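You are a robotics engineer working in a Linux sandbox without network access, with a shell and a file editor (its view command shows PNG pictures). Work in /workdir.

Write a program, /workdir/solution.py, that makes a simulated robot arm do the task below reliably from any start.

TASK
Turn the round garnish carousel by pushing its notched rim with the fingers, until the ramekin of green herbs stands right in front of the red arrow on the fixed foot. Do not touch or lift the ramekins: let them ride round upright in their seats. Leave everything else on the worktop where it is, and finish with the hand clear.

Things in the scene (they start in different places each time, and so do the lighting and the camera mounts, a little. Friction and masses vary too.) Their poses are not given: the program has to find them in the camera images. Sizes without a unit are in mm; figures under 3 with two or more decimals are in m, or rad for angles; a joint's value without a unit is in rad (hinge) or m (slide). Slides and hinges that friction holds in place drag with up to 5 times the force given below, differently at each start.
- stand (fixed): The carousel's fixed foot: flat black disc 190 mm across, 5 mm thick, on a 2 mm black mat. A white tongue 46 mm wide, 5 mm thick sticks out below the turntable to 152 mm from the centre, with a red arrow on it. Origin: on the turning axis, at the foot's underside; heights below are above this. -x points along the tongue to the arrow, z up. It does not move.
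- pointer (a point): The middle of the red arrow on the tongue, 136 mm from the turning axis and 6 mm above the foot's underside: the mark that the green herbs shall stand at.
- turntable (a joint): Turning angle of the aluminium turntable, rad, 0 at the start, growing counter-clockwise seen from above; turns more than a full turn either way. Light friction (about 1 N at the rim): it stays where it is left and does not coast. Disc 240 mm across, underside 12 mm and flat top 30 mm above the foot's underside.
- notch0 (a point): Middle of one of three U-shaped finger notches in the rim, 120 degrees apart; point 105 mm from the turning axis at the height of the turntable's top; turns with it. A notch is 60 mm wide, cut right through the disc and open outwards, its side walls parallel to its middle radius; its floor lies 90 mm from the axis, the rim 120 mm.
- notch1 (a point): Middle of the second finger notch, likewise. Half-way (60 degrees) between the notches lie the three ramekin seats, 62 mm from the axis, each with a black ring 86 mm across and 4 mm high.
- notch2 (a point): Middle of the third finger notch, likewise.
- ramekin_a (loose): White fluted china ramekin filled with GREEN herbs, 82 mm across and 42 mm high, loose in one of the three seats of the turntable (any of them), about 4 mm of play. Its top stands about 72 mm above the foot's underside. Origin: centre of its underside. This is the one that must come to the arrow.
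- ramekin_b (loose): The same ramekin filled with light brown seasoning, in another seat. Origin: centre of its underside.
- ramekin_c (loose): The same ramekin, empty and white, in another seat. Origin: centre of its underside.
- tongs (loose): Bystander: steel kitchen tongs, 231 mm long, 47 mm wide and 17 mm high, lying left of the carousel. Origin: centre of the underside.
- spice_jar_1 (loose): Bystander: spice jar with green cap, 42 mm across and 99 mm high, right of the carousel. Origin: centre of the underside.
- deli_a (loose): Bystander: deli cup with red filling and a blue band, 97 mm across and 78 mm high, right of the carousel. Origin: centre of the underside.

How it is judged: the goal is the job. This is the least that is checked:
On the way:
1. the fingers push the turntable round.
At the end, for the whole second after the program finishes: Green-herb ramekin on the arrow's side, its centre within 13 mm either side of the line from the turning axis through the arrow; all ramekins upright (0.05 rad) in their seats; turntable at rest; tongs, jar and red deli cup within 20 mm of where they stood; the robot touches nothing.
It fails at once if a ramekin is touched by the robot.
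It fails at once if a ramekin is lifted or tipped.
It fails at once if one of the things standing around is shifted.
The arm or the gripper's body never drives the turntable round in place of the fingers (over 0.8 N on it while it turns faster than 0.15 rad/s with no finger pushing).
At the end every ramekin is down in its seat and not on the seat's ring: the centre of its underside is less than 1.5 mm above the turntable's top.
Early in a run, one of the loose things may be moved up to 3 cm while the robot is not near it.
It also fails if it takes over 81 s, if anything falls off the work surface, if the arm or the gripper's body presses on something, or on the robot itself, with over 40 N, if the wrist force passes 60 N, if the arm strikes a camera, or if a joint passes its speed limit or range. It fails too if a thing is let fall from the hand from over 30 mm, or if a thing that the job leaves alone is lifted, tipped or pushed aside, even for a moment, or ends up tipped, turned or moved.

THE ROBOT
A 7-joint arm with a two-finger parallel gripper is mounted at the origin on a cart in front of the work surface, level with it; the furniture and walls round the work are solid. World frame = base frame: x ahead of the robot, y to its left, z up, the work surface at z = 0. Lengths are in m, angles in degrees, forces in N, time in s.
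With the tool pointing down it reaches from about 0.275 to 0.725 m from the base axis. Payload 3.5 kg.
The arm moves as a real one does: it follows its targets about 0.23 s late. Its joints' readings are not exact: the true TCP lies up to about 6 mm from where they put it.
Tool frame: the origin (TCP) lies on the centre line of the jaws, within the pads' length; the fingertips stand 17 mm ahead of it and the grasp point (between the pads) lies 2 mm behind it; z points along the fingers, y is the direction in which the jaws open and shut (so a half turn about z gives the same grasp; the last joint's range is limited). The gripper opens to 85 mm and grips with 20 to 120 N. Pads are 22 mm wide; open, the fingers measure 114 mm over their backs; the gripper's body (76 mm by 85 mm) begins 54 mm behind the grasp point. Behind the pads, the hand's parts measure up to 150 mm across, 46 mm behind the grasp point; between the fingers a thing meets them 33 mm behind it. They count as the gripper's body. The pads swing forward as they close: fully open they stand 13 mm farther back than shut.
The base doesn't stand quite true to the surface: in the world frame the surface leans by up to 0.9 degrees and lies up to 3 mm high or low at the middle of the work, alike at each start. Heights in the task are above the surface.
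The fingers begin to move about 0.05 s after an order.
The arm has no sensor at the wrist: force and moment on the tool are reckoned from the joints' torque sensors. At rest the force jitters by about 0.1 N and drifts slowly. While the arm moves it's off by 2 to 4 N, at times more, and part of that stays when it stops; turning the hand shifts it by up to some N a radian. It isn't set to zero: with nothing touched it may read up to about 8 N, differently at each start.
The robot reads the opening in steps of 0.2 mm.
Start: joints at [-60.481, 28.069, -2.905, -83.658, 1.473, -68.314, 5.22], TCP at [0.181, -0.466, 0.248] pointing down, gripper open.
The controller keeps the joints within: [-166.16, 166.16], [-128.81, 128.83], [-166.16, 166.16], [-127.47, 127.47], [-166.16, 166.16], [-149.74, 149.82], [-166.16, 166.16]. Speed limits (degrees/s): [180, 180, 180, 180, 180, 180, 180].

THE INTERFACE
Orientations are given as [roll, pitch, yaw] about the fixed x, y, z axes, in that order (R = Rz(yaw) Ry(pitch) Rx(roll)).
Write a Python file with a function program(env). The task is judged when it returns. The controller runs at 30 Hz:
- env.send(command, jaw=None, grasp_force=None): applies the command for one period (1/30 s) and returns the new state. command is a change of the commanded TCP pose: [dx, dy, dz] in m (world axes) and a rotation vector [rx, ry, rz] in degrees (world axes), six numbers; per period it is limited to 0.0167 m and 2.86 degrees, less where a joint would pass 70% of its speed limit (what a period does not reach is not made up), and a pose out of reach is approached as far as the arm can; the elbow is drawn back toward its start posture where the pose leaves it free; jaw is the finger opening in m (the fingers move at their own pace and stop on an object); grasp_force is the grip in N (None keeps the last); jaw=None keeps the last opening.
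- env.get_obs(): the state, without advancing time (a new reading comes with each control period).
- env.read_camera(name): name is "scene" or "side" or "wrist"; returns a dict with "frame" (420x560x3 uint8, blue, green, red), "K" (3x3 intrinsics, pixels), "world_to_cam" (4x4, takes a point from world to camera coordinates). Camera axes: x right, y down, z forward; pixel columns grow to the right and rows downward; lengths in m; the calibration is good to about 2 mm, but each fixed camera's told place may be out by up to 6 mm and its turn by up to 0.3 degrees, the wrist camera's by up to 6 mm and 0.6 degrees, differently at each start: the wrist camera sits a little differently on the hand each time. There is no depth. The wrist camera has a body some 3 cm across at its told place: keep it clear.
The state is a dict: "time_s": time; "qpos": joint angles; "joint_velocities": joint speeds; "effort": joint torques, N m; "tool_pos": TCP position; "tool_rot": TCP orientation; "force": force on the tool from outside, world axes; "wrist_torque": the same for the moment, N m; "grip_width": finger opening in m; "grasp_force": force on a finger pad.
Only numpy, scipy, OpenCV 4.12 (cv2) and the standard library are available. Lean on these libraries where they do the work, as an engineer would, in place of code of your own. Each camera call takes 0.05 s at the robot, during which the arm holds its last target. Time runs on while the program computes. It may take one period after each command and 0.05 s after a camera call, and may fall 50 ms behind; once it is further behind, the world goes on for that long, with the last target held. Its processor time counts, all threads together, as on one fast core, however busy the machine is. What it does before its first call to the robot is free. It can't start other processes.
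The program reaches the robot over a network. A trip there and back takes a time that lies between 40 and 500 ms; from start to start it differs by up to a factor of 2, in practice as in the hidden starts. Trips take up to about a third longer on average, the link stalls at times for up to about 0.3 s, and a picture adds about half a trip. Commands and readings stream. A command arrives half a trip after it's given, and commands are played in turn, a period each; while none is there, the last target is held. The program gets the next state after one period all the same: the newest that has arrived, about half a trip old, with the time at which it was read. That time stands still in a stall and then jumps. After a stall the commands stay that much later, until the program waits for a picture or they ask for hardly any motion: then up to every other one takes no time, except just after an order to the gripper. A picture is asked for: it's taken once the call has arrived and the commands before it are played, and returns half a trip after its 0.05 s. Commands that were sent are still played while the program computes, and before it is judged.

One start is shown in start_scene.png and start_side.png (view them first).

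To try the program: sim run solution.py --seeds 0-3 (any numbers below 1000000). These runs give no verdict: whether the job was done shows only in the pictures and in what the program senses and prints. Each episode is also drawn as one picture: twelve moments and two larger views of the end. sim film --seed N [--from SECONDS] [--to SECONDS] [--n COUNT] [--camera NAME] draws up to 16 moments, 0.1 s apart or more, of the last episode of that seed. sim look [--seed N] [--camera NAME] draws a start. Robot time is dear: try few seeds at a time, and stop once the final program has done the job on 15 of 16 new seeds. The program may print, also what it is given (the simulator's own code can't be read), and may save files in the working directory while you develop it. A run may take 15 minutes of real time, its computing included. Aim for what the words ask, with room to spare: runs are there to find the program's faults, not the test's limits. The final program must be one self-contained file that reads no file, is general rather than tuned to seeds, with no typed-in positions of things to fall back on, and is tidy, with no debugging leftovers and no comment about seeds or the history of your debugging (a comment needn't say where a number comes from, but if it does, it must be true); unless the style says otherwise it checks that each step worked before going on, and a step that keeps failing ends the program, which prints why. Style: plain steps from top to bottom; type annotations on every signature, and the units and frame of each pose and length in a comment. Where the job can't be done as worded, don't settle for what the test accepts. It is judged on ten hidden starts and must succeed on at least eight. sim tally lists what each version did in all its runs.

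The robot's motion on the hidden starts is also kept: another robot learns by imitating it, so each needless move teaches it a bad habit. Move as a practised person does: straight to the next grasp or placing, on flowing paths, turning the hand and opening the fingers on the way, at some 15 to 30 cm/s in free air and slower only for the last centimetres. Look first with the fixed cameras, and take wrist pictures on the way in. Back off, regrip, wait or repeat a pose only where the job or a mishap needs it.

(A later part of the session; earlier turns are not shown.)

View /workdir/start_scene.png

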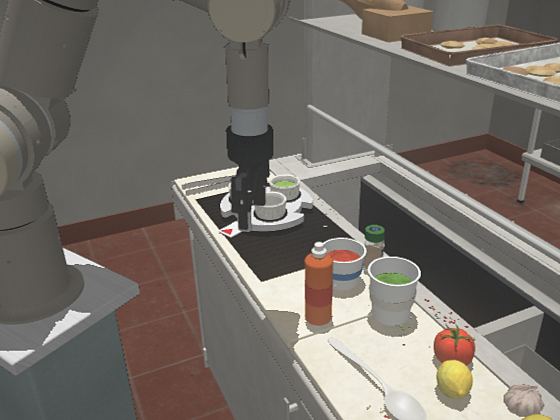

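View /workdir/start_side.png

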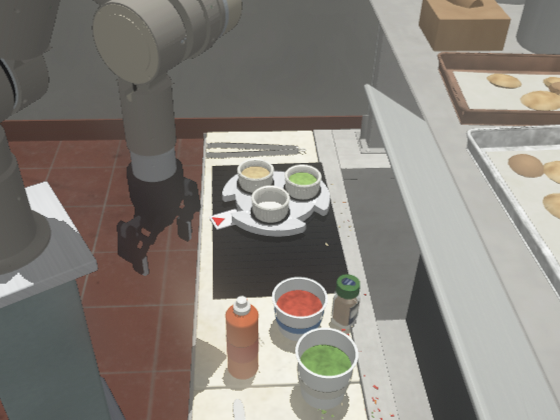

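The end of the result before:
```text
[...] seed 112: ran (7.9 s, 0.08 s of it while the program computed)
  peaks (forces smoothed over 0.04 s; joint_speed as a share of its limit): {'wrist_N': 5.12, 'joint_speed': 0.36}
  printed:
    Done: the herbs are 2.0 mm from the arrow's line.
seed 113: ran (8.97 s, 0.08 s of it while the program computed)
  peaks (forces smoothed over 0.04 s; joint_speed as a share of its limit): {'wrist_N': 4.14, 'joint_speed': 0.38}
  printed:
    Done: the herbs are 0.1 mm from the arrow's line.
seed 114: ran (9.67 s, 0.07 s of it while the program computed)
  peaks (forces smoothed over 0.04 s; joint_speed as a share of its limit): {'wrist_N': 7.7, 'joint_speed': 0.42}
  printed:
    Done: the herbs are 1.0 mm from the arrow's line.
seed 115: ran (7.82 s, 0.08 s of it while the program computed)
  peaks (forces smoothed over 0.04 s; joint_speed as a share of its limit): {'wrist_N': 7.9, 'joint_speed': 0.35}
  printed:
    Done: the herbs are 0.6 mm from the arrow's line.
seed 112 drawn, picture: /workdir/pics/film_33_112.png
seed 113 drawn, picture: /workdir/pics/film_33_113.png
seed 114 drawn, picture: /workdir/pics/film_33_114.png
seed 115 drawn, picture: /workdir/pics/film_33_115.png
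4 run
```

```bash
cd /workdir; cat > chk.py <<'E'
import glob,cv2,pickle,re,numpy as np,solution as S
T=[]
for s in range(100,116):
    im=cv2.resize(cv2.imread(glob.glob(f'pics/film_*_{s}.png')[0])[675:1000,:600],None,fx=.78,fy=.78);cv2.putText(im,str(s),(5,245),0,.8,(0,255,255),2);T.append(im)
cv2.imwrite('a.png',np.vstack([np.hstack(T[i:i+4]) for i in range(0,16,4)]))
F=['data/r_0.%d.pkl'%n for n in(565668,565652,573168,560347)]+re.findall(r'data/\S+pkl',open('run2.txt').read())
T=[]
for s,f in enumerate(F,100):
    L=pickle.load(open(f,'rb'));q=np.array([x['qpos'] for x in L['states']]);fo=np.array([x['force'] for x in L['states']])
    print(s,np.abs(q).max(0).round(),'dF',np.linalg.norm(fo[19:]-fo[:-19],axis=1).max().round(1))
    a,b=[cv2.cvtColor(L['pics'][i][1]['frame'],cv2.COLOR_BGR2GRAY)[110:400,185:395] for i in(0,-1)]
    im=cv2.resize(np.dstack([b,b,a]),None,fx=1.5,fy=1.5);cv2.putText(im,str(s),(5,20),0,.7,(0,255,255),2);T.append(im)
cv2.imwrite('b.png',np.vstack([np.hstack(T[:6]),np.hstack(T[6:])]))
E
python3 chk.py; sim tally; cat solution.py
```

View /workdir/a.png

View /workdir/b.png

```text
100 [ 60.  51.   8. 101.   9.  68.  58.] dF 12.4
101 [ 60.  62.  28.  95.  26.  69. 105.] dF 13.7
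102 [ 60.  59.  27.  96.  26.  68. 104.] dF 13.1
103 [ 60.  54.  25. 108.  25.  68. 112.] dF 14.1
104 [ 60.  55.   9. 102.   9.  68.  86.] dF 8.5
105 [ 60.  45.  12. 104.  12.  68.  58.] dF 7.0
106 [ 60.  45.  15. 103.  15.  68.  49.] dF 15.3
107 [ 60.  49.  19. 102.  18.  68.  79.] dF 6.6
108 [ 60.  53.  27. 111.  26.  68. 112.] dF 10.5
109 [ 60.  58.  24. 112.  24.  72. 134.] dF 8.4
110 [ 60.  45.  16. 103.  16.  68.  56.] dF 15.6
111 [ 60.  51.  28. 108.  26.  68.  98.] dF 7.8
version 1, probe.py: 6 runs, on seeds 0-5; peak wrist force 0 N, highest fall 0 mm, largest shift of a thing to be left alone 0 mm
version 2, dev.py: 1 runs, on seeds 1; peak wrist force 9 N, highest fall 0 mm, largest shift of a thing to be left alone 0 mm
version 3, probe2.py: 1 runs, on seeds 2; peak wrist force 0 N, highest fall 0 mm, largest shift of a thing to be left alone 0 mm
version 4, dev.py: 3 runs, on seeds 2-4; peak wrist force 11 N, highest fall 0 mm, largest shift of a thing to be left alone 0 mm
version 5, probe3.py: 1 runs, on seeds 3; peak wrist force 25 N, highest fall 0 mm, largest shift of a thing to be left alone 0 mm
version 6, dev.py: 4 runs, on seeds 5-8; peak wrist force 9 N, highest fall 0 mm, largest shift of a thing to be left alone 0 mm
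version 7, fault.py: 1 runs, on seeds 0; peak wrist force 6 N, highest fall 0 mm, largest shift of a thing to be left alone 0 mm
version 8, dev.py: 12 runs, on seeds 100-111; peak wrist force 15 N, highest fall 0 mm, largest shift of a thing to be left alone 0 mm
version 9, solution.py as it stands: 4 runs, on seeds 112-115; peak wrist force 8 N, highest fall 0 mm, largest shift of a thing to be left alone 0 mm
"""Turn the garnish carousel until the green herbs stand at the red arrow.

The side camera finds the carousel. The shut fingers come down into a rim notch, guided by one
wrist picture on the way in, push its wall round in one arc and lift out. A last wrist picture
checks the result.

Lengths are in m, angles in rad and times in s. Poses are in the world (base) frame unless a
comment says otherwise. A bearing is an angle about the vertical, counter-clockwise from +x.
"""
from collections import deque
from dataclasses import dataclass
from itertools import product
from typing import Any, Callable

import cv2
import numpy as np
from scipy.ndimage import map_coordinates, uniform_filter1d
from scipy.optimize import least_squares
from scipy.spatial.transform import Rotation

# The carousel, m: radii from its axis, heights above the foot's underside.
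FOOT_Z = 0.002  # world height of the foot's underside, on its mat
DISC_RADIUS, DISC_BOTTOM, DISC_TOP = 0.120, 0.012, 0.030
NOTCH_FLOOR, NOTCH_HALF_WIDTH = 0.090, 0.030
SEAT_RADIUS, RAMEKIN_RADIUS, RAMEKIN_TOP = 0.062, 0.041, 0.072
HERB_HEIGHT = 0.060
ARROW_RADIUS, ARROW_HEIGHT = 0.136, 0.006
SEATS = np.radians([0.0, 120.0, -120.0])  # bearings from the herbs' seat
NOTCHES = np.radians([60.0, 180.0, -60.0])  # likewise

# The hand, m, in the tool frame.
TIP_SHUT, TIP_OPEN = 0.017, 0.004  # z of the fingertips
PAD_HALF_WIDTH = 0.011  # along x
PAD_RUBBER = 0.0013  # thickness of a pad's black facing, along y
FINGER_THICKNESS = 0.013  # along y, from a pad's face to where its tapered back meets the rim

# The push: places of the TCP, m from the carousel's axis and above the foot's underside.
PUSH_RADIUS = 0.109
PUSH_HEIGHT = DISC_TOP + TIP_SHUT - 0.010  # fingertips 10 mm down in the notch
ENTRY_HEIGHT = DISC_TOP + TIP_SHUT + 0.012
HOVER_HEIGHT = 0.160
AT_WALL = NOTCH_HALF_WIDTH - FINGER_THICKNESS  # across from mid-notch: fingers touch its wall
OFF_WALL = AT_WALL - 0.011  # likewise: where they go in
FOLLOW_THROUGH = AT_WALL + 0.005  # likewise: last target, as the arm trails and yields a little
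ARC_LIMIT = np.radians(125.0)  # from the robot's side of the rim; spares reach and the last joint
GOAL_TOLERANCE = 0.007  # m; herbs' centre from the line through the axis and the arrow
MAX_TRIES = 3

START_TCP = np.array([0.181, -0.466, 0.248])  # the arm's commanded start, world, m; points down
PERIOD = 1 / 30  # s
FREE_SPEED, NEAR_SPEED = 0.25, 0.07  # m/s
YAW_SPEED, PUSH_SPEED = np.radians(78.0), np.radians(68.0)  # rad/s
BLEND = 7  # periods; width of the filter that rounds a path's corners
FORCE_LIMIT = 22.0  # N; a change this large within FORCE_WINDOW means the hand is blocked
FORCE_WINDOW = 20  # periods; short, because the force reading drifts as the hand turns

Array = np.ndarray
Edges = tuple[Array, Array, Array]  # world: points (m) on edges, tangents, ways to the dark side


class StepFailed(Exception):
    """A step did not work; the text says why."""


@dataclass
class View:
    """One picture and its calibration."""
    hsv: Array
    shade: Array  # log brightness, so that edges weigh the same in light and in shadow
    projection: Array  # 3x4, world (m) to pixels
    eye: Array  # camera centre, world, m
    axes: Array  # rows: the camera's axes in the world frame


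@dataclass
class Carousel:
    """Where the carousel stands and how it is turned."""
    centre: Array  # on the axis at the foot's underside, world, m
    bearing: float  # of the herbs' seat, rad


# ---------------------------------------------------------------- geometry

def wrap(angle: Array | float) -> Array | float:
    """The same angle within [-pi, pi)."""
    return (angle + np.pi) % (2 * np.pi) - np.pi


def bearing_of(vector: Array) -> float:
    """Bearing (rad) of a world vector."""
    return float(np.arctan2(vector[1], vector[0]))


def polar(bearing: Array | float, out: Array | float, across: Array | float = 0.0,
          up: Array | float = 0.0) -> Array:
    """World vectors (m) that go out along a bearing, across to the left of it, and up."""
    cos, sin = np.cos(bearing), np.sin(bearing)
    return np.stack(np.broadcast_arrays(out * cos - across * sin, out * sin + across * cos, up), -1)


def project(view: View, points: Array) -> Array:
    """Pixels (column, row) of world points (m)."""
    pixels = points @ view.projection[:, :3].T + view.projection[:, 3]
    return pixels[..., :2] / pixels[..., 2:]


def unproject(view: View, pixels: Array, z: float) -> Array:
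    """World points (m) where the pixels' rays meet the level plane at world height z (m)."""
    rays = np.c_[pixels, np.ones(len(pixels))] @ np.linalg.inv(view.projection[:, :3]).T
    return view.eye + rays * (z - view.eye[2]) / rays[:, 2:]


# ---------------------------------------------------------------- seeing

def look(env: Any, camera: str, mount_error: Array | float = 0.0) -> View:
    """Take a picture. mount_error is the camera's true place less its told one (camera axes, m)."""
    shot = env.read_camera(camera)
    rotation = shot["world_to_cam"][:3, :3]
    shift = shot["world_to_cam"][:3, 3] - mount_error
    hsv = cv2.cvtColor(shot["frame"], cv2.COLOR_BGR2HSV)
    shade = cv2.GaussianBlur(np.log(hsv[..., 2].astype(np.float32) + 20), (0, 0), 0.7)
    return View(hsv, shade, shot["K"] @ np.c_[rotation, shift], -rotation.T @ shift, rotation)


def shade_profiles(view: View, edges: Edges, steps: Array) -> tuple[Array, Array, Array]:
    """Edge points' pixels, their image normals, and the shade at steps (pixels) along those."""
    points, tangents, to_dark = edges
    pixels = project(view, points)
    normals = (project(view, points + 1e-4 * tangents) - pixels)[:, ::-1] * [1, -1]
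    side = np.sum(normals * (project(view, points + 1e-4 * to_dark) - pixels), axis=1)
    normals *= (np.sign(side) / np.linalg.norm(normals, axis=1))[:, None]
    probes = pixels[:, None] + steps[:, None] * normals[:, None]
    shade = map_coordinates(view.shade, [probes[..., 1], probes[..., 0]], order=1, cval=np.nan)
    return pixels, normals, shade


def edge_score(view: View, edges: Edges) -> float:
    """How well the edges fall on steps from bright to dark; 1 at best."""
    shade = shade_profiles(view, edges, np.array([-2.5, 2.5]))[2]
    return float(np.clip(np.nan_to_num(shade[:, 0] - shade[:, 1]), -1, 1).mean())


def fit_edges(view: View, model: Callable[[Array], Edges], guess: Array,
              spread: Array) -> tuple[Array, float]:
    """Fit a model's parameters to the nearby edges in the picture.

    spread is how far each parameter may plausibly lie from the guess. Returns the parameters
    and the share of the model's points in the picture that lie on an edge.
    """
    params, share = guess, 0.0
    for reach in (6, 4, 2):  # pixels
        steps = np.arange(-reach - 1, reach + 1.1, 0.25)
        pixels, normals, shade = shade_profiles(view, model(params), steps)
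        drop = np.nan_to_num(shade[:, :-8] - shade[:, 8:])
        found = drop.max(axis=1) > 0.3
        targets = pixels + steps[4:-4][drop.argmax(axis=1), None] * normals

        def misfit(trial: Array) -> Array:
            gaps = np.sum((project(view, model(trial)[0]) - targets) * normals, axis=1)
            return np.r_[gaps[found], (trial - guess) / spread]

        fit = least_squares(misfit, params, x_scale=spread, loss="cauchy", f_scale=reach / 4,
                            ftol=1e-4, max_nfev=12)
        params = fit.x
        in_picture = np.isfinite(shade).all(axis=1).sum()
        share = float(np.sum(np.abs(fit.fun[:-len(guess)]) < 1.5) / max(in_picture, 30))
    return params, share


def pad_edges(state: dict) -> Edges:
    """Outline of the open fingers' black pad faces, in the world frame."""
    rows = []  # point (m), tangent and way into the pad, all in the tool frame
    for side in (-1, 1):
        y = side * state["grip_width"] / 2
        for along in np.linspace(-1, 1, 12):
            z = TIP_OPEN - 0.013 + 0.009 * along
            rows.append([(PAD_HALF_WIDTH, y + side * PAD_RUBBER, z), (0, 0, 1), (-1, 0, 0)])
            rows.append([(-PAD_HALF_WIDTH, y, z), (0, 0, 1), (1, 0, 0)])
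            rows.append([(0.7 * PAD_HALF_WIDTH * along, y, TIP_OPEN), (1, 0, 0), (0, 0, -1)])
    tool = Rotation.from_euler("xyz", state["tool_rot"], degrees=True).as_matrix()
    points, tangents, to_dark = np.swapaxes(rows, 0, 1) @ tool.T
    return points + state["tool_pos"], tangents, to_dark


def measure_mount_error(env: Any) -> Array:
    """The wrist camera's offset from its told place (camera axes, m), from the open pads."""
    view = look(env, "wrist")
    points, tangents, to_dark = pad_edges(env.get_obs())

    def model(error: Array) -> Edges:
        return points - error @ view.axes, tangents, to_dark

    grid = np.arange(-0.008, 0.0081, 0.001)
    guess = max((np.array([x, y, 0.0]) for x, y in product(grid, grid)),
                key=lambda error: edge_score(view, model(error)))
    error, share = fit_edges(view, model, guess, np.full(3, 0.004))
    if share < 0.6 or np.linalg.norm(error) > 0.012:
        print("The pads were not seen clearly: using the wrist camera's told place.")
        return np.zeros(3)
    return error


def disc_outline() -> tuple[Array, Array]:
    """Points (m) and outward normals of the notched rim, in the turntable's frame (herbs on +x)."""
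    mouth = np.arcsin(NOTCH_HALF_WIDTH / DISC_RADIUS)
    wall = np.linspace(NOTCH_FLOOR + 0.002, DISC_RADIUS * np.cos(mouth) - 0.003, 8)
    points, normals = [], []
    for notch in NOTCHES:
        arc = notch + np.linspace(mouth + 0.03, 2 * np.pi / 3 - mouth - 0.03, 40)
        floor = notch + np.linspace(-mouth, mouth, 10)
        points += [polar(arc, DISC_RADIUS), polar(floor, NOTCH_FLOOR)]
        normals += [polar(arc, 1.0), polar(floor, 1.0)]
        for side in (-1, 1):
            points.append(polar(notch, wall, side * NOTCH_HALF_WIDTH))
            normals.append(polar(notch, np.zeros_like(wall), -side))
    return np.vstack(points), np.vstack(normals)


RIM_POINTS, RIM_NORMALS = disc_outline()


def sight_is_free(eye: Array, points: Array) -> Array:
    """Which lines of sight through the points miss disc and ramekins (turntable's frame, m)."""
    def at_heights(low: float, high: float) -> Array:
        heights = np.linspace(low, high, 4)[:, None, None]
        return (eye + (points - eye) * (heights - eye[2]) / (points[:, 2:] - eye[2]))[..., :2]

    low = at_heights(DISC_BOTTOM, DISC_TOP)
    in_notch = ((low @ polar(NOTCHES, 1.0)[:, :2].T > NOTCH_FLOOR)
                & (np.abs(low @ polar(NOTCHES, 0.0, 1.0)[:, :2].T) < NOTCH_HALF_WIDTH))
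    in_disc = (np.linalg.norm(low, axis=-1) < DISC_RADIUS) & ~in_notch.any(axis=-1)
    from_seats = at_heights(DISC_TOP, RAMEKIN_TOP)[:, :, None] - polar(SEATS, SEAT_RADIUS)[:, :2]
    in_ramekin = (np.linalg.norm(from_seats, axis=-1) < RAMEKIN_RADIUS + 0.004).any(axis=-1)
    return ~(in_disc | in_ramekin).any(axis=0)


def silhouette_model(view: View, near: Carousel) -> Callable[[Array], Edges]:
    """The rim's silhouette as a function of [x, y, z (world, m), bearing], about a given pose."""
    eye = polar(-near.bearing, *(view.eye - near.centre))  # turntable's frame
    faces_eye = np.sum((eye - RIM_POINTS) * RIM_NORMALS, axis=1) > 0
    points = np.c_[RIM_POINTS[:, :2], np.where(faces_eye, DISC_BOTTOM, DISC_TOP)]
    seen = sight_is_free(eye, points + 0.004 * RIM_NORMALS)
    points, normals = points[seen].T, RIM_NORMALS[seen].T

    def model(pose: Array) -> Edges:
        return (pose[:3] + polar(pose[3], *points), polar(pose[3] + np.pi / 2, *normals),
                polar(pose[3], *normals))

    return model


def fit_carousel(view: View, guesses: list[Carousel], height_spread: float) -> Carousel | None:
    """Fit the likeliest guesses to the rim, their height good to height_spread (m); keep the best."""
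    starts = [(silhouette_model(view, guess), np.r_[guess.centre, guess.bearing]) for guess in guesses]
    starts.sort(key=lambda start: -edge_score(view, start[0](start[1])))
    spread = np.array([0.01, 0.01, height_spread, 0.1])
    fits = [fit_edges(view, model, pose, spread) for model, pose in starts[:2]]
    pose, share = max(fits, key=lambda fit: fit[1], default=(None, 0.0))
    return Carousel(pose[:3], float(pose[3])) if share > 0.5 else None


def colour_patches(view: View, hue: int, hue_range: int, saturation: int, z: float) -> list[Array]:
    """Convex outlines (world x, y, m) of the patches of a colour, taken to lie at height z (m)."""
    hue_gap = np.abs((view.hsv[..., 0].astype(np.int16) - hue + 90) % 180 - 90)
    mask = (hue_gap <= hue_range) & (view.hsv[..., 1] > saturation) & (view.hsv[..., 2] > 60)
    contours, _ = cv2.findContours(mask.astype(np.uint8), cv2.RETR_EXTERNAL, cv2.CHAIN_APPROX_SIMPLE)
    return [unproject(view, cv2.convexHull(contour)[:, 0], z)[:, :2].astype(np.float32)
            for contour in contours if cv2.contourArea(contour) > 8]


def centroid(patch: Array) -> Array:
    """Middle (world x, y, m) of an outline."""
    moments = cv2.moments(patch)
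    return np.array([moments["m10"], moments["m01"]]) / moments["m00"]


def herb_patches(view: View, foot_z: float) -> list[Array]:
    """Outlines (world x, y, m) of the green patches that are the size of a ramekin's filling."""
    return [patch for patch in colour_patches(view, 48, 16, 70, foot_z + HERB_HEIGHT)
            if 0.2 < cv2.contourArea(patch) / (np.pi * RAMEKIN_RADIUS ** 2) < 1.1]


def guess_carousels(view: View, bearings: Array, foot_z: float) -> list[Carousel]:
    """Poses that put a seat under a green patch, at these bearings (rad) and world height (m)."""
    return [Carousel(np.r_[centroid(patch), foot_z] - polar(bearing, SEAT_RADIUS), bearing)
            for patch in herb_patches(view, foot_z) for bearing in bearings]


def find_arrow(view: View, carousel: Carousel) -> float | None:
    """Bearing (rad) of the red arrow from the carousel's axis, if it is in sight."""
    patches = colour_patches(view, 0, 5, 130, carousel.centre[2] + ARROW_HEIGHT)
    for patch in sorted(patches, key=cv2.contourArea, reverse=True):
        offset = centroid(patch) - carousel.centre[:2]
        arrow_sized = 0.8e-4 < cv2.contourArea(patch) < 6e-4  # m^2
        if arrow_sized and abs(np.linalg.norm(offset) - ARROW_RADIUS) < 0.018:
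            return bearing_of(offset)
    return None


def herbs_bearing(view: View, carousel: Carousel) -> float | None:
    """Bearing (rad) of the herbs from the carousel's axis, if they are seen in their seat."""
    for patch in herb_patches(view, carousel.centre[2]):
        offset = centroid(patch) - carousel.centre[:2]
        if np.linalg.norm(offset - polar(carousel.bearing, SEAT_RADIUS)[:2]) < 0.009:
            return bearing_of(offset)
    return None


def survey(env: Any) -> tuple[Carousel, float]:
    """The carousel and the arrow's bearing (rad), from the fixed cameras."""
    carousel = None
    for camera in ("side", "scene") * MAX_TRIES:
        view = look(env, camera)
        guesses = guess_carousels(view, np.radians(range(0, 360, 4)), FOOT_Z)
        carousel = fit_carousel(view, guesses, 1e-4) or carousel
        arrow = find_arrow(view, carousel) if carousel else None
        if arrow is not None:
            return carousel, arrow
    raise StepFailed(f"the fixed cameras do not show the {'arrow' if carousel else 'carousel'}")


def inspect(env: Any, mount_error: Array, expected: Carousel) -> tuple[Carousel, float]:
    """From above a notch: the carousel, and the bearing (rad) of the herbs themselves."""
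    for _ in range(MAX_TRIES):
        view = look(env, "wrist", mount_error)
        rough = [bearing_of(centroid(patch) - expected.centre[:2])
                 for patch in herb_patches(view, expected.centre[2])]
        bearings = np.add.outer(rough, np.radians(np.arange(-21, 22, 1.5))).ravel()
        guesses = [guess for rise in (-0.005, 0.0, 0.005)
                   for guess in guess_carousels(view, bearings, expected.centre[2] + rise)
                   if np.linalg.norm(guess.centre - expected.centre) < 0.035]
        carousel = fit_carousel(view, guesses, 0.005)
        herbs = herbs_bearing(view, carousel) if carousel else None
        if herbs is not None:
            return carousel, herbs
    raise StepFailed("the wrist camera does not show the rim and the herbs where they should be")


# ---------------------------------------------------------------- moving

class Arm:
    """Streams TCP targets with the hand pointing down, and keeps the commanded pose."""

    def __init__(self, env: Any) -> None:
        self.env = env
        self.position = START_TCP  # world, m
        self.yaw = np.radians(env.get_obs()["tool_rot"][2])  # bearing of the tool's x axis, rad

    def follow(self, positions: Array, yaws: Array, force_limit: float = FORCE_LIMIT) -> bool:
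        """Play one pose (world, m; rad) a period, fingers shut. False if the hand is blocked."""
        forces = deque(maxlen=FORCE_WINDOW)
        for position, yaw in zip(positions, yaws):
            command = np.r_[position - self.position, 0.0, 0.0, np.degrees(wrap(yaw - self.yaw))]
            state = self.env.send(command, jaw=0.0, grasp_force=40.0)
            self.position, self.yaw = position, yaw
            forces.append(np.array(state["force"]))
            if np.linalg.norm(forces[-1] - forces[0]) > force_limit:
                return False
        return True


def blend(waypoints: list, durations: list[float]) -> Array:
    """One row a period along straight legs of the given durations (s), with rounded corners."""
    knots = np.r_[0.0, np.cumsum(durations)]
    times = PERIOD * np.arange(1 - BLEND, knots[-1] / PERIOD + BLEND)
    path = np.column_stack([np.interp(times, knots, column) for column in np.transpose(waypoints)])
    for _ in range(2):
        path = uniform_filter1d(path, BLEND, axis=0, mode="nearest")
    return path


def yaw_at(carousel: Carousel, notch: float) -> float:
    """Hand yaw (rad) with the jaws across a notch and the wrist camera towards the axis."""
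    ahead = bearing_of(carousel.centre)
    return ahead + wrap(notch + np.pi - ahead)


def path_to_notch(arm: Arm, carousel: Carousel, notch: float) -> Array:
    """Rows of [x, y, z (world, m), yaw] from the hand straight to above the notch at a bearing."""
    start = np.r_[arm.position, yaw_at(carousel, arm.yaw - np.pi)]
    end = np.r_[carousel.centre + polar(notch, PUSH_RADIUS, up=HOVER_HEIGHT), yaw_at(carousel, notch)]
    duration = max(np.linalg.norm((end - start)[:3]) / FREE_SPEED, abs(end - start)[3] / YAW_SPEED)
    return blend([start, end], [duration])


def plan_push(arm: Arm, carousel: Carousel, arrow: float) -> tuple[float, float]:
    """The quickest push that keeps off the far side: notch (rad from the herbs) and turn (rad)."""
    near_side = bearing_of(-carousel.centre)
    anticlockwise = (arrow - carousel.bearing) % (2 * np.pi)

    def cost(push: tuple[float, float]) -> tuple[float, float]:
        start, turn = carousel.bearing + push[0], push[1]
        farthest = abs(wrap(start + turn / 2 - near_side)) + abs(turn) / 2
        duration = PERIOD * len(path_to_notch(arm, carousel, start)) + abs(turn) / PUSH_SPEED
        return max(farthest, ARC_LIMIT), duration

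    beside_herbs = NOTCHES[np.abs(NOTCHES) < np.pi / 2]  # from these the wrist camera sees them
    return min(product(beside_herbs, (anticlockwise, anticlockwise - 2 * np.pi)), key=cost)


def approach(arm: Arm, carousel: Carousel, notch: float) -> None:
    """Go to above the notch at a bearing, turning the hand and shutting the fingers on the way."""
    path = path_to_notch(arm, carousel, notch)
    if not arm.follow(path[:, :3], path[:, 3]):
        raise StepFailed("the hand met something on its way to the notch")


def push_round(arm: Arm, carousel: Carousel, notch: float, turn: float) -> None:
    """Go down into the notch at a bearing, push it round by turn (rad) and lift out."""
    hand = notch + wrap(arm.yaw - np.pi - notch)
    off_wall, at_wall, through = np.sign(turn) * np.array([OFF_WALL, AT_WALL, FOLLOW_THROUGH])
    hover_time = (HOVER_HEIGHT - ENTRY_HEIGHT) / FREE_SPEED
    dip_time = (ENTRY_HEIGHT - PUSH_HEIGHT) / NEAR_SPEED
    # Rows: bearing (rad), then the TCP out, across and up (m) from the carousel's centre.
    path = blend([(hand, *polar(-hand, *(arm.position - carousel.centre))),
                  (notch, PUSH_RADIUS, off_wall, ENTRY_HEIGHT),
                  (notch, PUSH_RADIUS, off_wall, PUSH_HEIGHT),
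                  (notch, PUSH_RADIUS, at_wall, PUSH_HEIGHT),
                  (notch + turn, PUSH_RADIUS, at_wall, PUSH_HEIGHT),
                  (notch + turn, PUSH_RADIUS, through, PUSH_HEIGHT),
                  (notch + turn, PUSH_RADIUS, through, ENTRY_HEIGHT),
                  (notch + turn, PUSH_RADIUS, through, HOVER_HEIGHT)],
                 [hover_time, dip_time, (AT_WALL - OFF_WALL) / NEAR_SPEED, abs(turn) / PUSH_SPEED,
                  BLEND * PERIOD, dip_time, hover_time])
    if not arm.follow(carousel.centre + polar(*path.T), path[:, 0] + np.pi):
        print("The hand was blocked: lifting out.")
        above = np.r_[arm.position[:2], carousel.centre[2] + HOVER_HEIGHT]
        rise = blend([arm.position, above], [hover_time])
        arm.follow(rise, np.full(len(rise), arm.yaw), force_limit=np.inf)


# ---------------------------------------------------------------- the job

def turn_herbs_to_arrow(env: Any) -> None:
    """Do the job, or raise StepFailed."""
    # 1. Look before moving.
    carousel, arrow = survey(env)
    mount_error = measure_mount_error(env)

    # 2. Go to above the handiest notch, and measure again from there.
    arm = Arm(env)
    notch, planned = plan_push(arm, carousel, arrow)
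    approach(arm, carousel, carousel.bearing + notch)
    carousel, herbs = inspect(env, mount_error, carousel)
    turn = planned + wrap(arrow - herbs - planned)  # keeps to the planned way round

    # 3. Push round, lift clear and check; push again only if the herbs are not at the arrow.
    for _ in range(MAX_TRIES):
        push_round(arm, carousel, carousel.bearing + notch, turn)
        carousel, herbs = inspect(env, mount_error, carousel)
        turn = wrap(arrow - herbs)
        if abs(turn) * SEAT_RADIUS < GOAL_TOLERANCE:
            print(f"Done: the herbs are {1000 * abs(turn) * SEAT_RADIUS:.1f} mm from the arrow's line.")
            return
        if abs(wrap(carousel.bearing + notch + np.pi - arm.yaw)) > np.radians(15.0):
            approach(arm, carousel, carousel.bearing + notch)
    raise StepFailed(f"the herbs are still {np.degrees(turn):.0f} degrees off after {MAX_TRIES} pushes")


def program(env: Any) -> None:
    """Entry point."""
    try:
        turn_herbs_to_arrow(env)
    except StepFailed as failure:
        print(f"Stopped: {failure}.")
```

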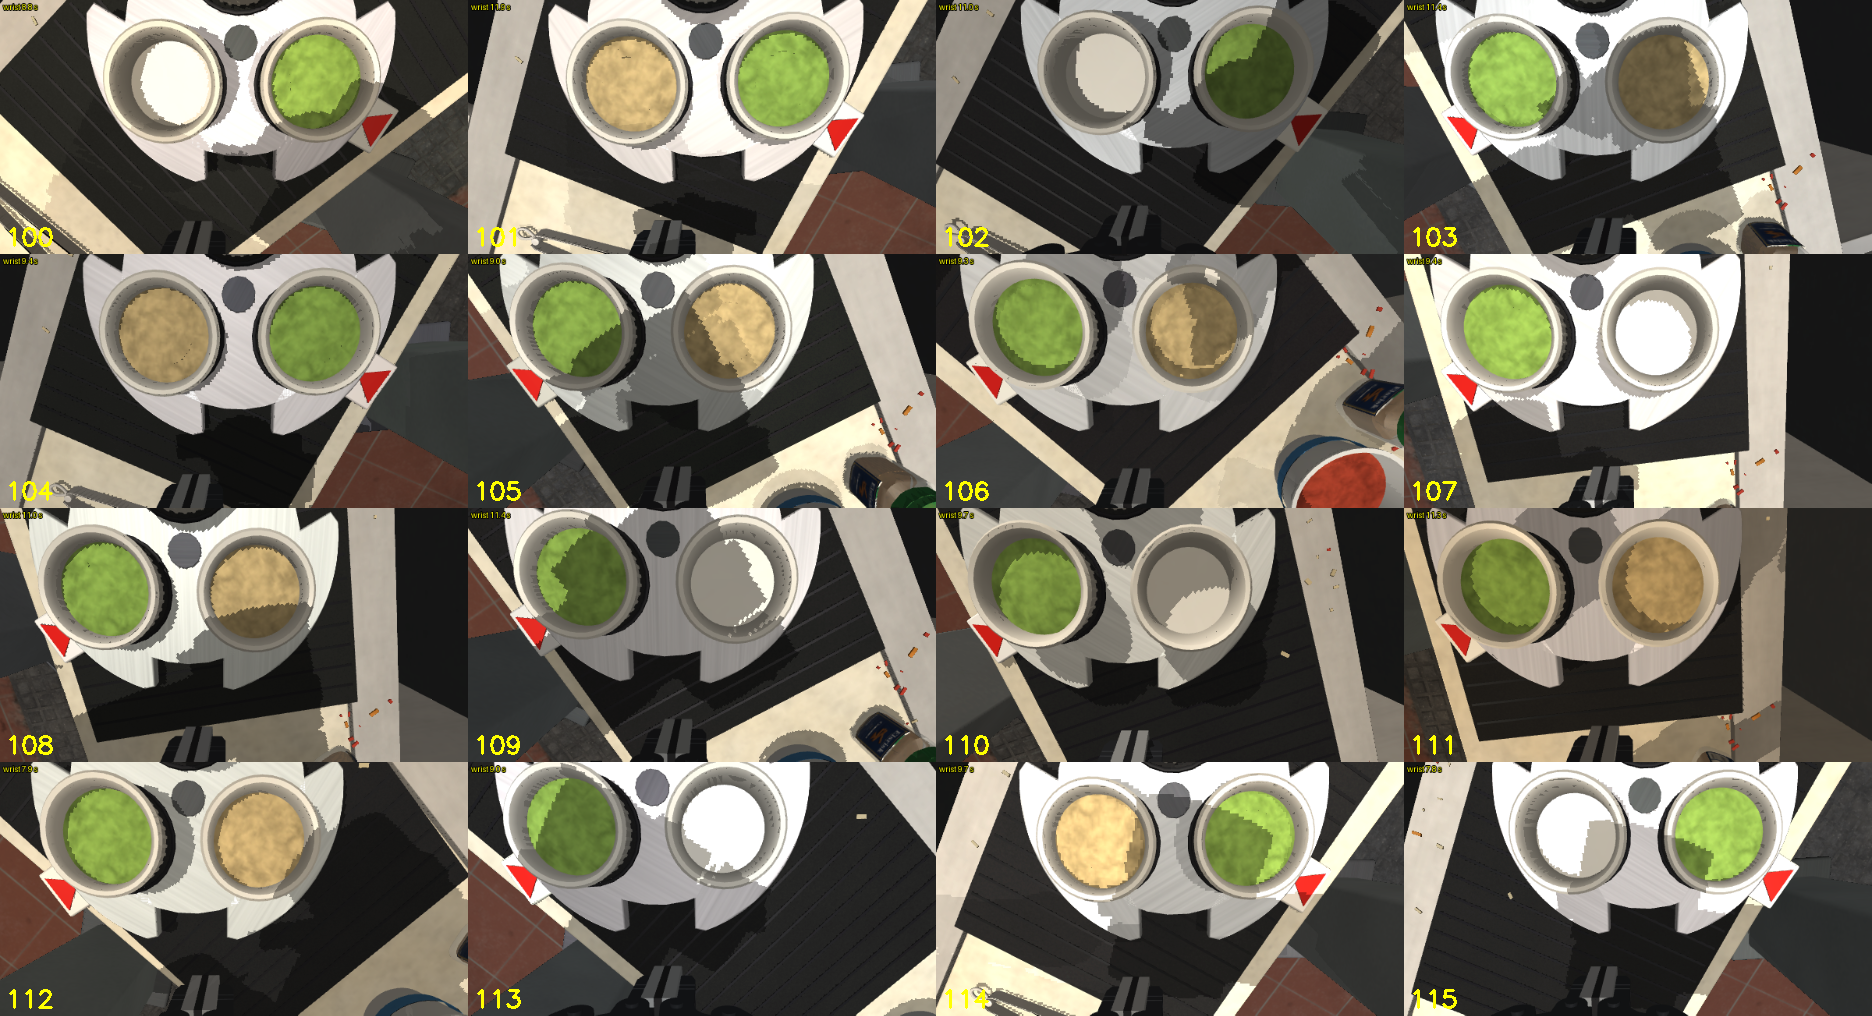

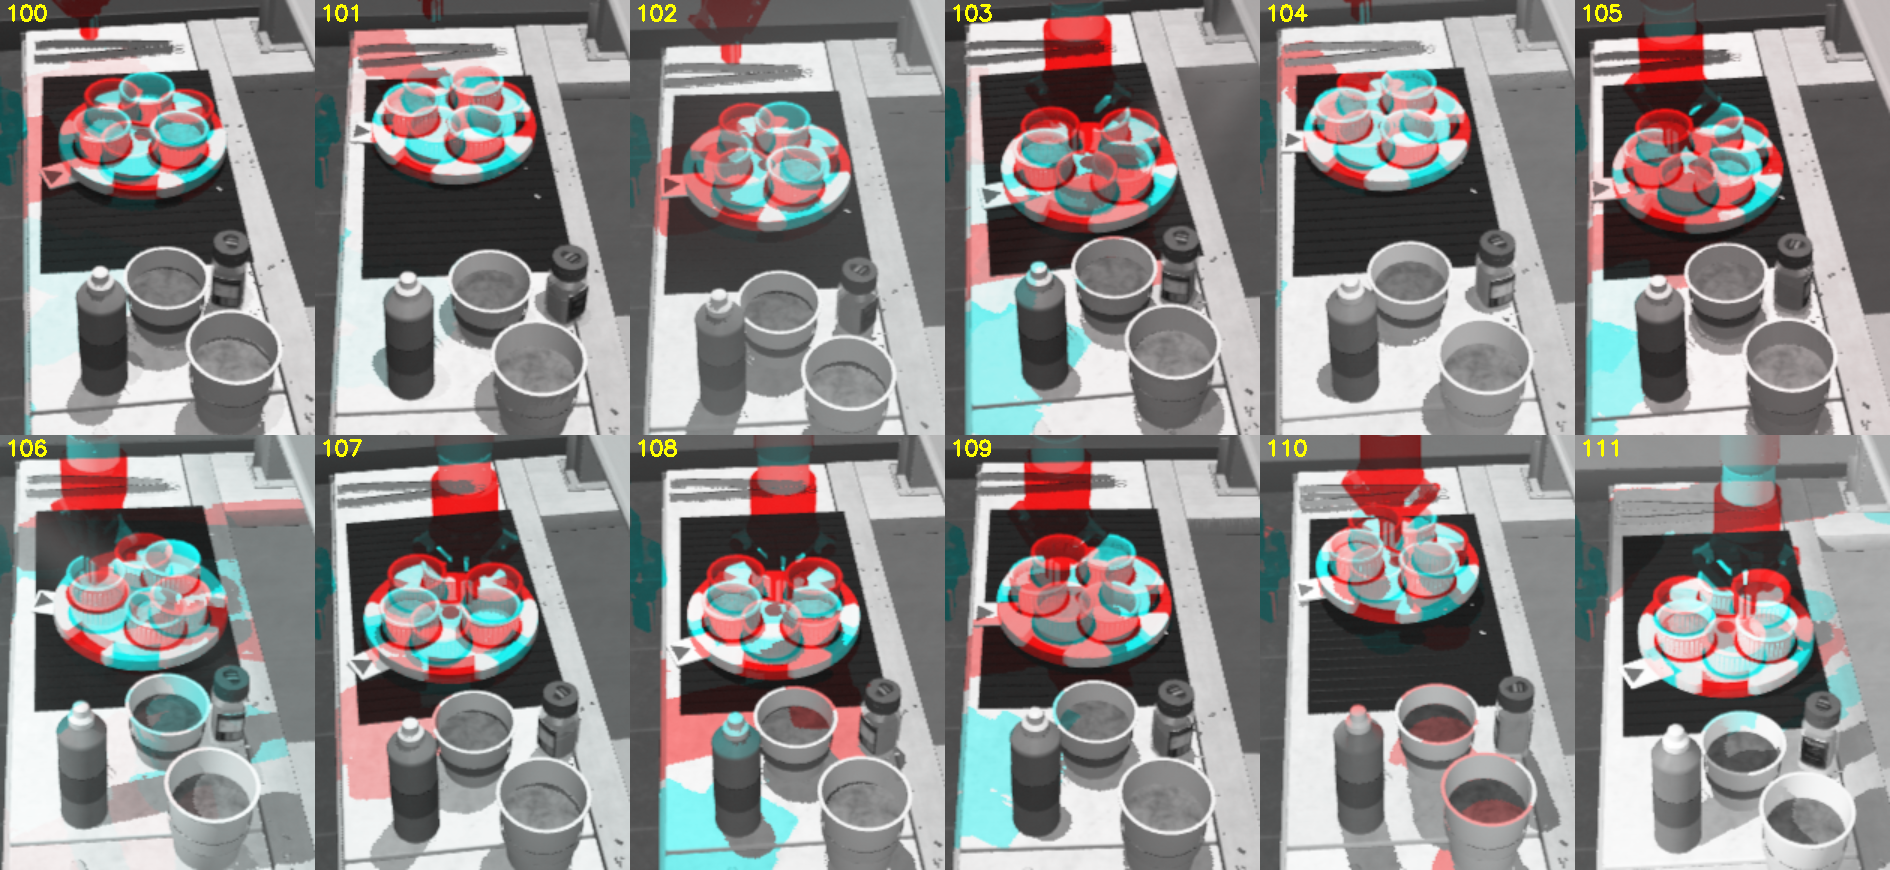

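```bash
cd /workdir; cat > t3.py <<'E'
import glob,pickle,types,sys,numpy as np
src=open('solution.py').read()
def mod(t):
    m=types.ModuleType('m%d'%t);sys.modules[m.__name__]=m;exec(src.replace('[..., 2] > 60','[..., 2] > %d'%t),m.__dict__);return m
class E:
    def __init__(s,d,g):s.d=dict(d,frame=np.clip(d['frame']*g,0,255).astype('uint8'))
    def read_camera(s,n):return s.d
Ls=[pickle.load(open(f,'rb')) for f in sorted(glob.glob('data/r_*'))];ref={}
for t in(60,35):
  S=mod(t)
  for g in(1.,.8,.6,1.2):
    fail=0;dev=np.zeros(3)
    for i,L in enumerate(Ls):
        try:
            c,a=S.survey(E(L['pics'][0][1],g));R=[np.r_[c.centre,c.bearing,a]]
            for j,me,*_ in L['ins']:
                c,h=S.inspect(E(L['pics'][j][1],g),me,c);R.append(np.r_[c.centre,c.bearing,h])
            d=np.array(R)-ref.setdefault(i,np.array(R));dev=np.maximum(dev,np.r_[1000*np.abs(d[:,:3]).max(),np.degrees(np.abs(S.wrap(d[:,3:]))).max(0)])
        except S.StepFailed: fail+=1
    print('cut',t,'gain',g,'fail',fail,'of',len(Ls),'max dev mm/seat deg/arrow-herb deg',dev.round(2))
E
python3 t3.py
```

```text
cut 60 gain 1.0 fail 0 of 21 max dev mm/seat deg/arrow-herb deg [0. 0. 0.]
cut 60 gain 0.8 fail 0 of 21 max dev mm/seat deg/arrow-herb deg [0.19 0.13 0.34]
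cut 60 gain 0.6 fail 3 of 21 max dev mm/seat deg/arrow-herb deg [0.19 5.68 5.15]
cut 60 gain 1.2 fail 0 of 21 max dev mm/seat deg/arrow-herb deg [0.44 1.11 0.37]
cut 35 gain 1.0 fail 0 of 21 max dev mm/seat deg/arrow-herb deg [0. 0. 0.]
cut 35 gain 0.8 fail 0 of 21 max dev mm/seat deg/arrow-herb deg [0.19 0.13 0.08]
cut 35 gain 0.6 fail 0 of 21 max dev mm/seat deg/arrow-herb deg [0.2  1.01 0.1 ]
cut 35 gain 1.2 fail 0 of 21 max dev mm/seat deg/arrow-herb deg [0.44 1.11 0.37]
```

```bash
cd /workdir; sed -i 's/\[\.\.\., 2\] > 60/[..., 2] > 35/' solution.py; grep -n '2\] > 35' solution.py; sim run solution.py --seeds 116-117; sim tally | tail -1; python3 -c "
import cv2,glob,numpy as np
cv2.imwrite('a.png',np.vstack([cv2.imread(glob.glob(f'pics/film_*_{s}.png')[0])[675:] for s in(116,117)]))"
```

View /workdir/a.png

```text
265:    mask = (hue_gap <= hue_range) & (view.hsv[..., 1] > saturation) & (view.hsv[..., 2] > 35)
seed 116: ran (8.34 s, 0.07 s of it while the program computed)
  peaks (forces smoothed over 0.04 s; joint_speed as a share of its limit): {'wrist_N': 10.4, 'joint_speed': 0.34}
  printed:
    Done: the herbs are 2.8 mm from the arrow's line.
seed 117: ran (8.63 s, 0.08 s of it while the program computed)
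  peaks (forces smoothed over 0.04 s; joint_speed as a share of its limit): {'wrist_N': 4.99, 'joint_speed': 0.37}
  printed:
    Done: the herbs are 0.9 mm from the arrow's line.
seed 116 drawn, picture: /workdir/pics/film_35_116.png
seed 117 drawn, picture: /workdir/pics/film_35_117.png
2 run
version 10, solution.py as it stands: 2 runs, on seeds 116-117; peak wrist force 10 N, highest fall 0 mm, largest shift of a thing to be left alone 0 mm
```

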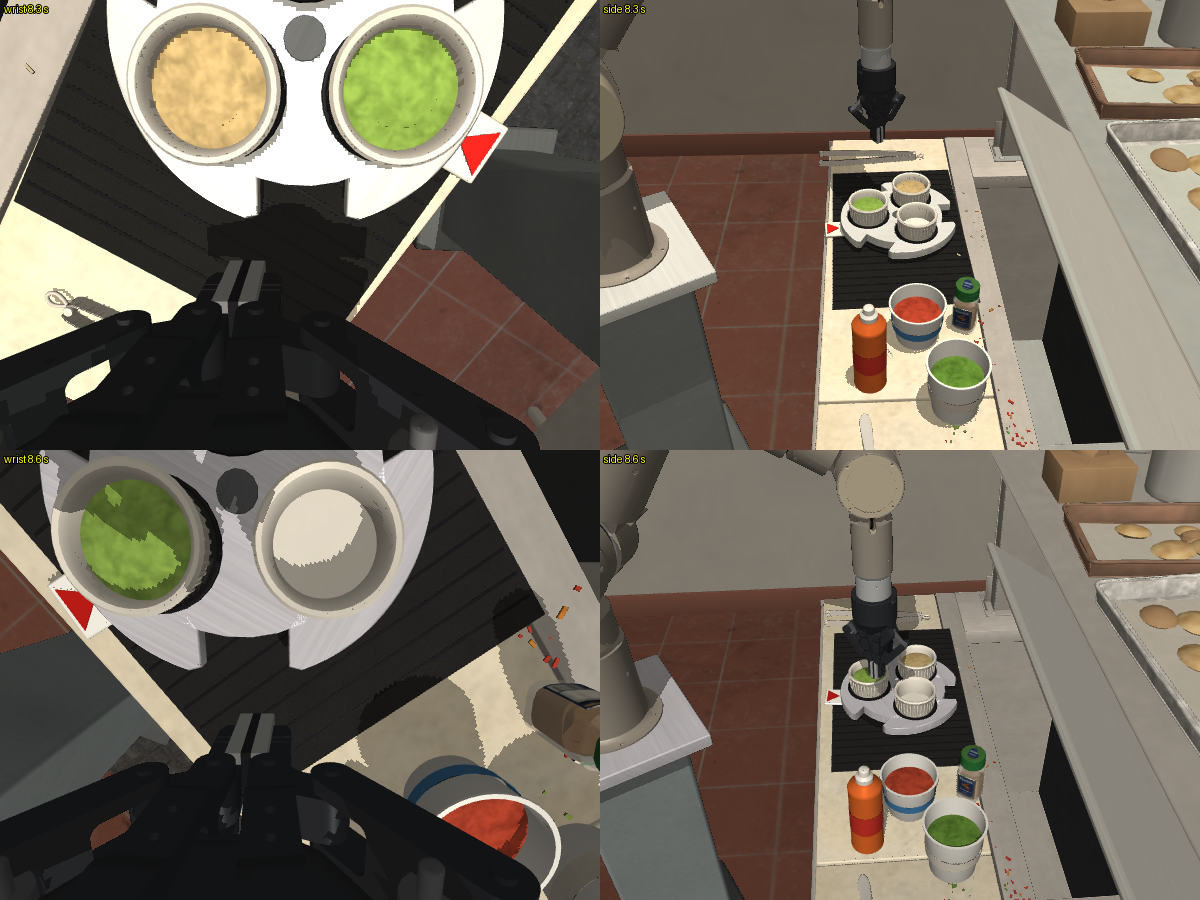

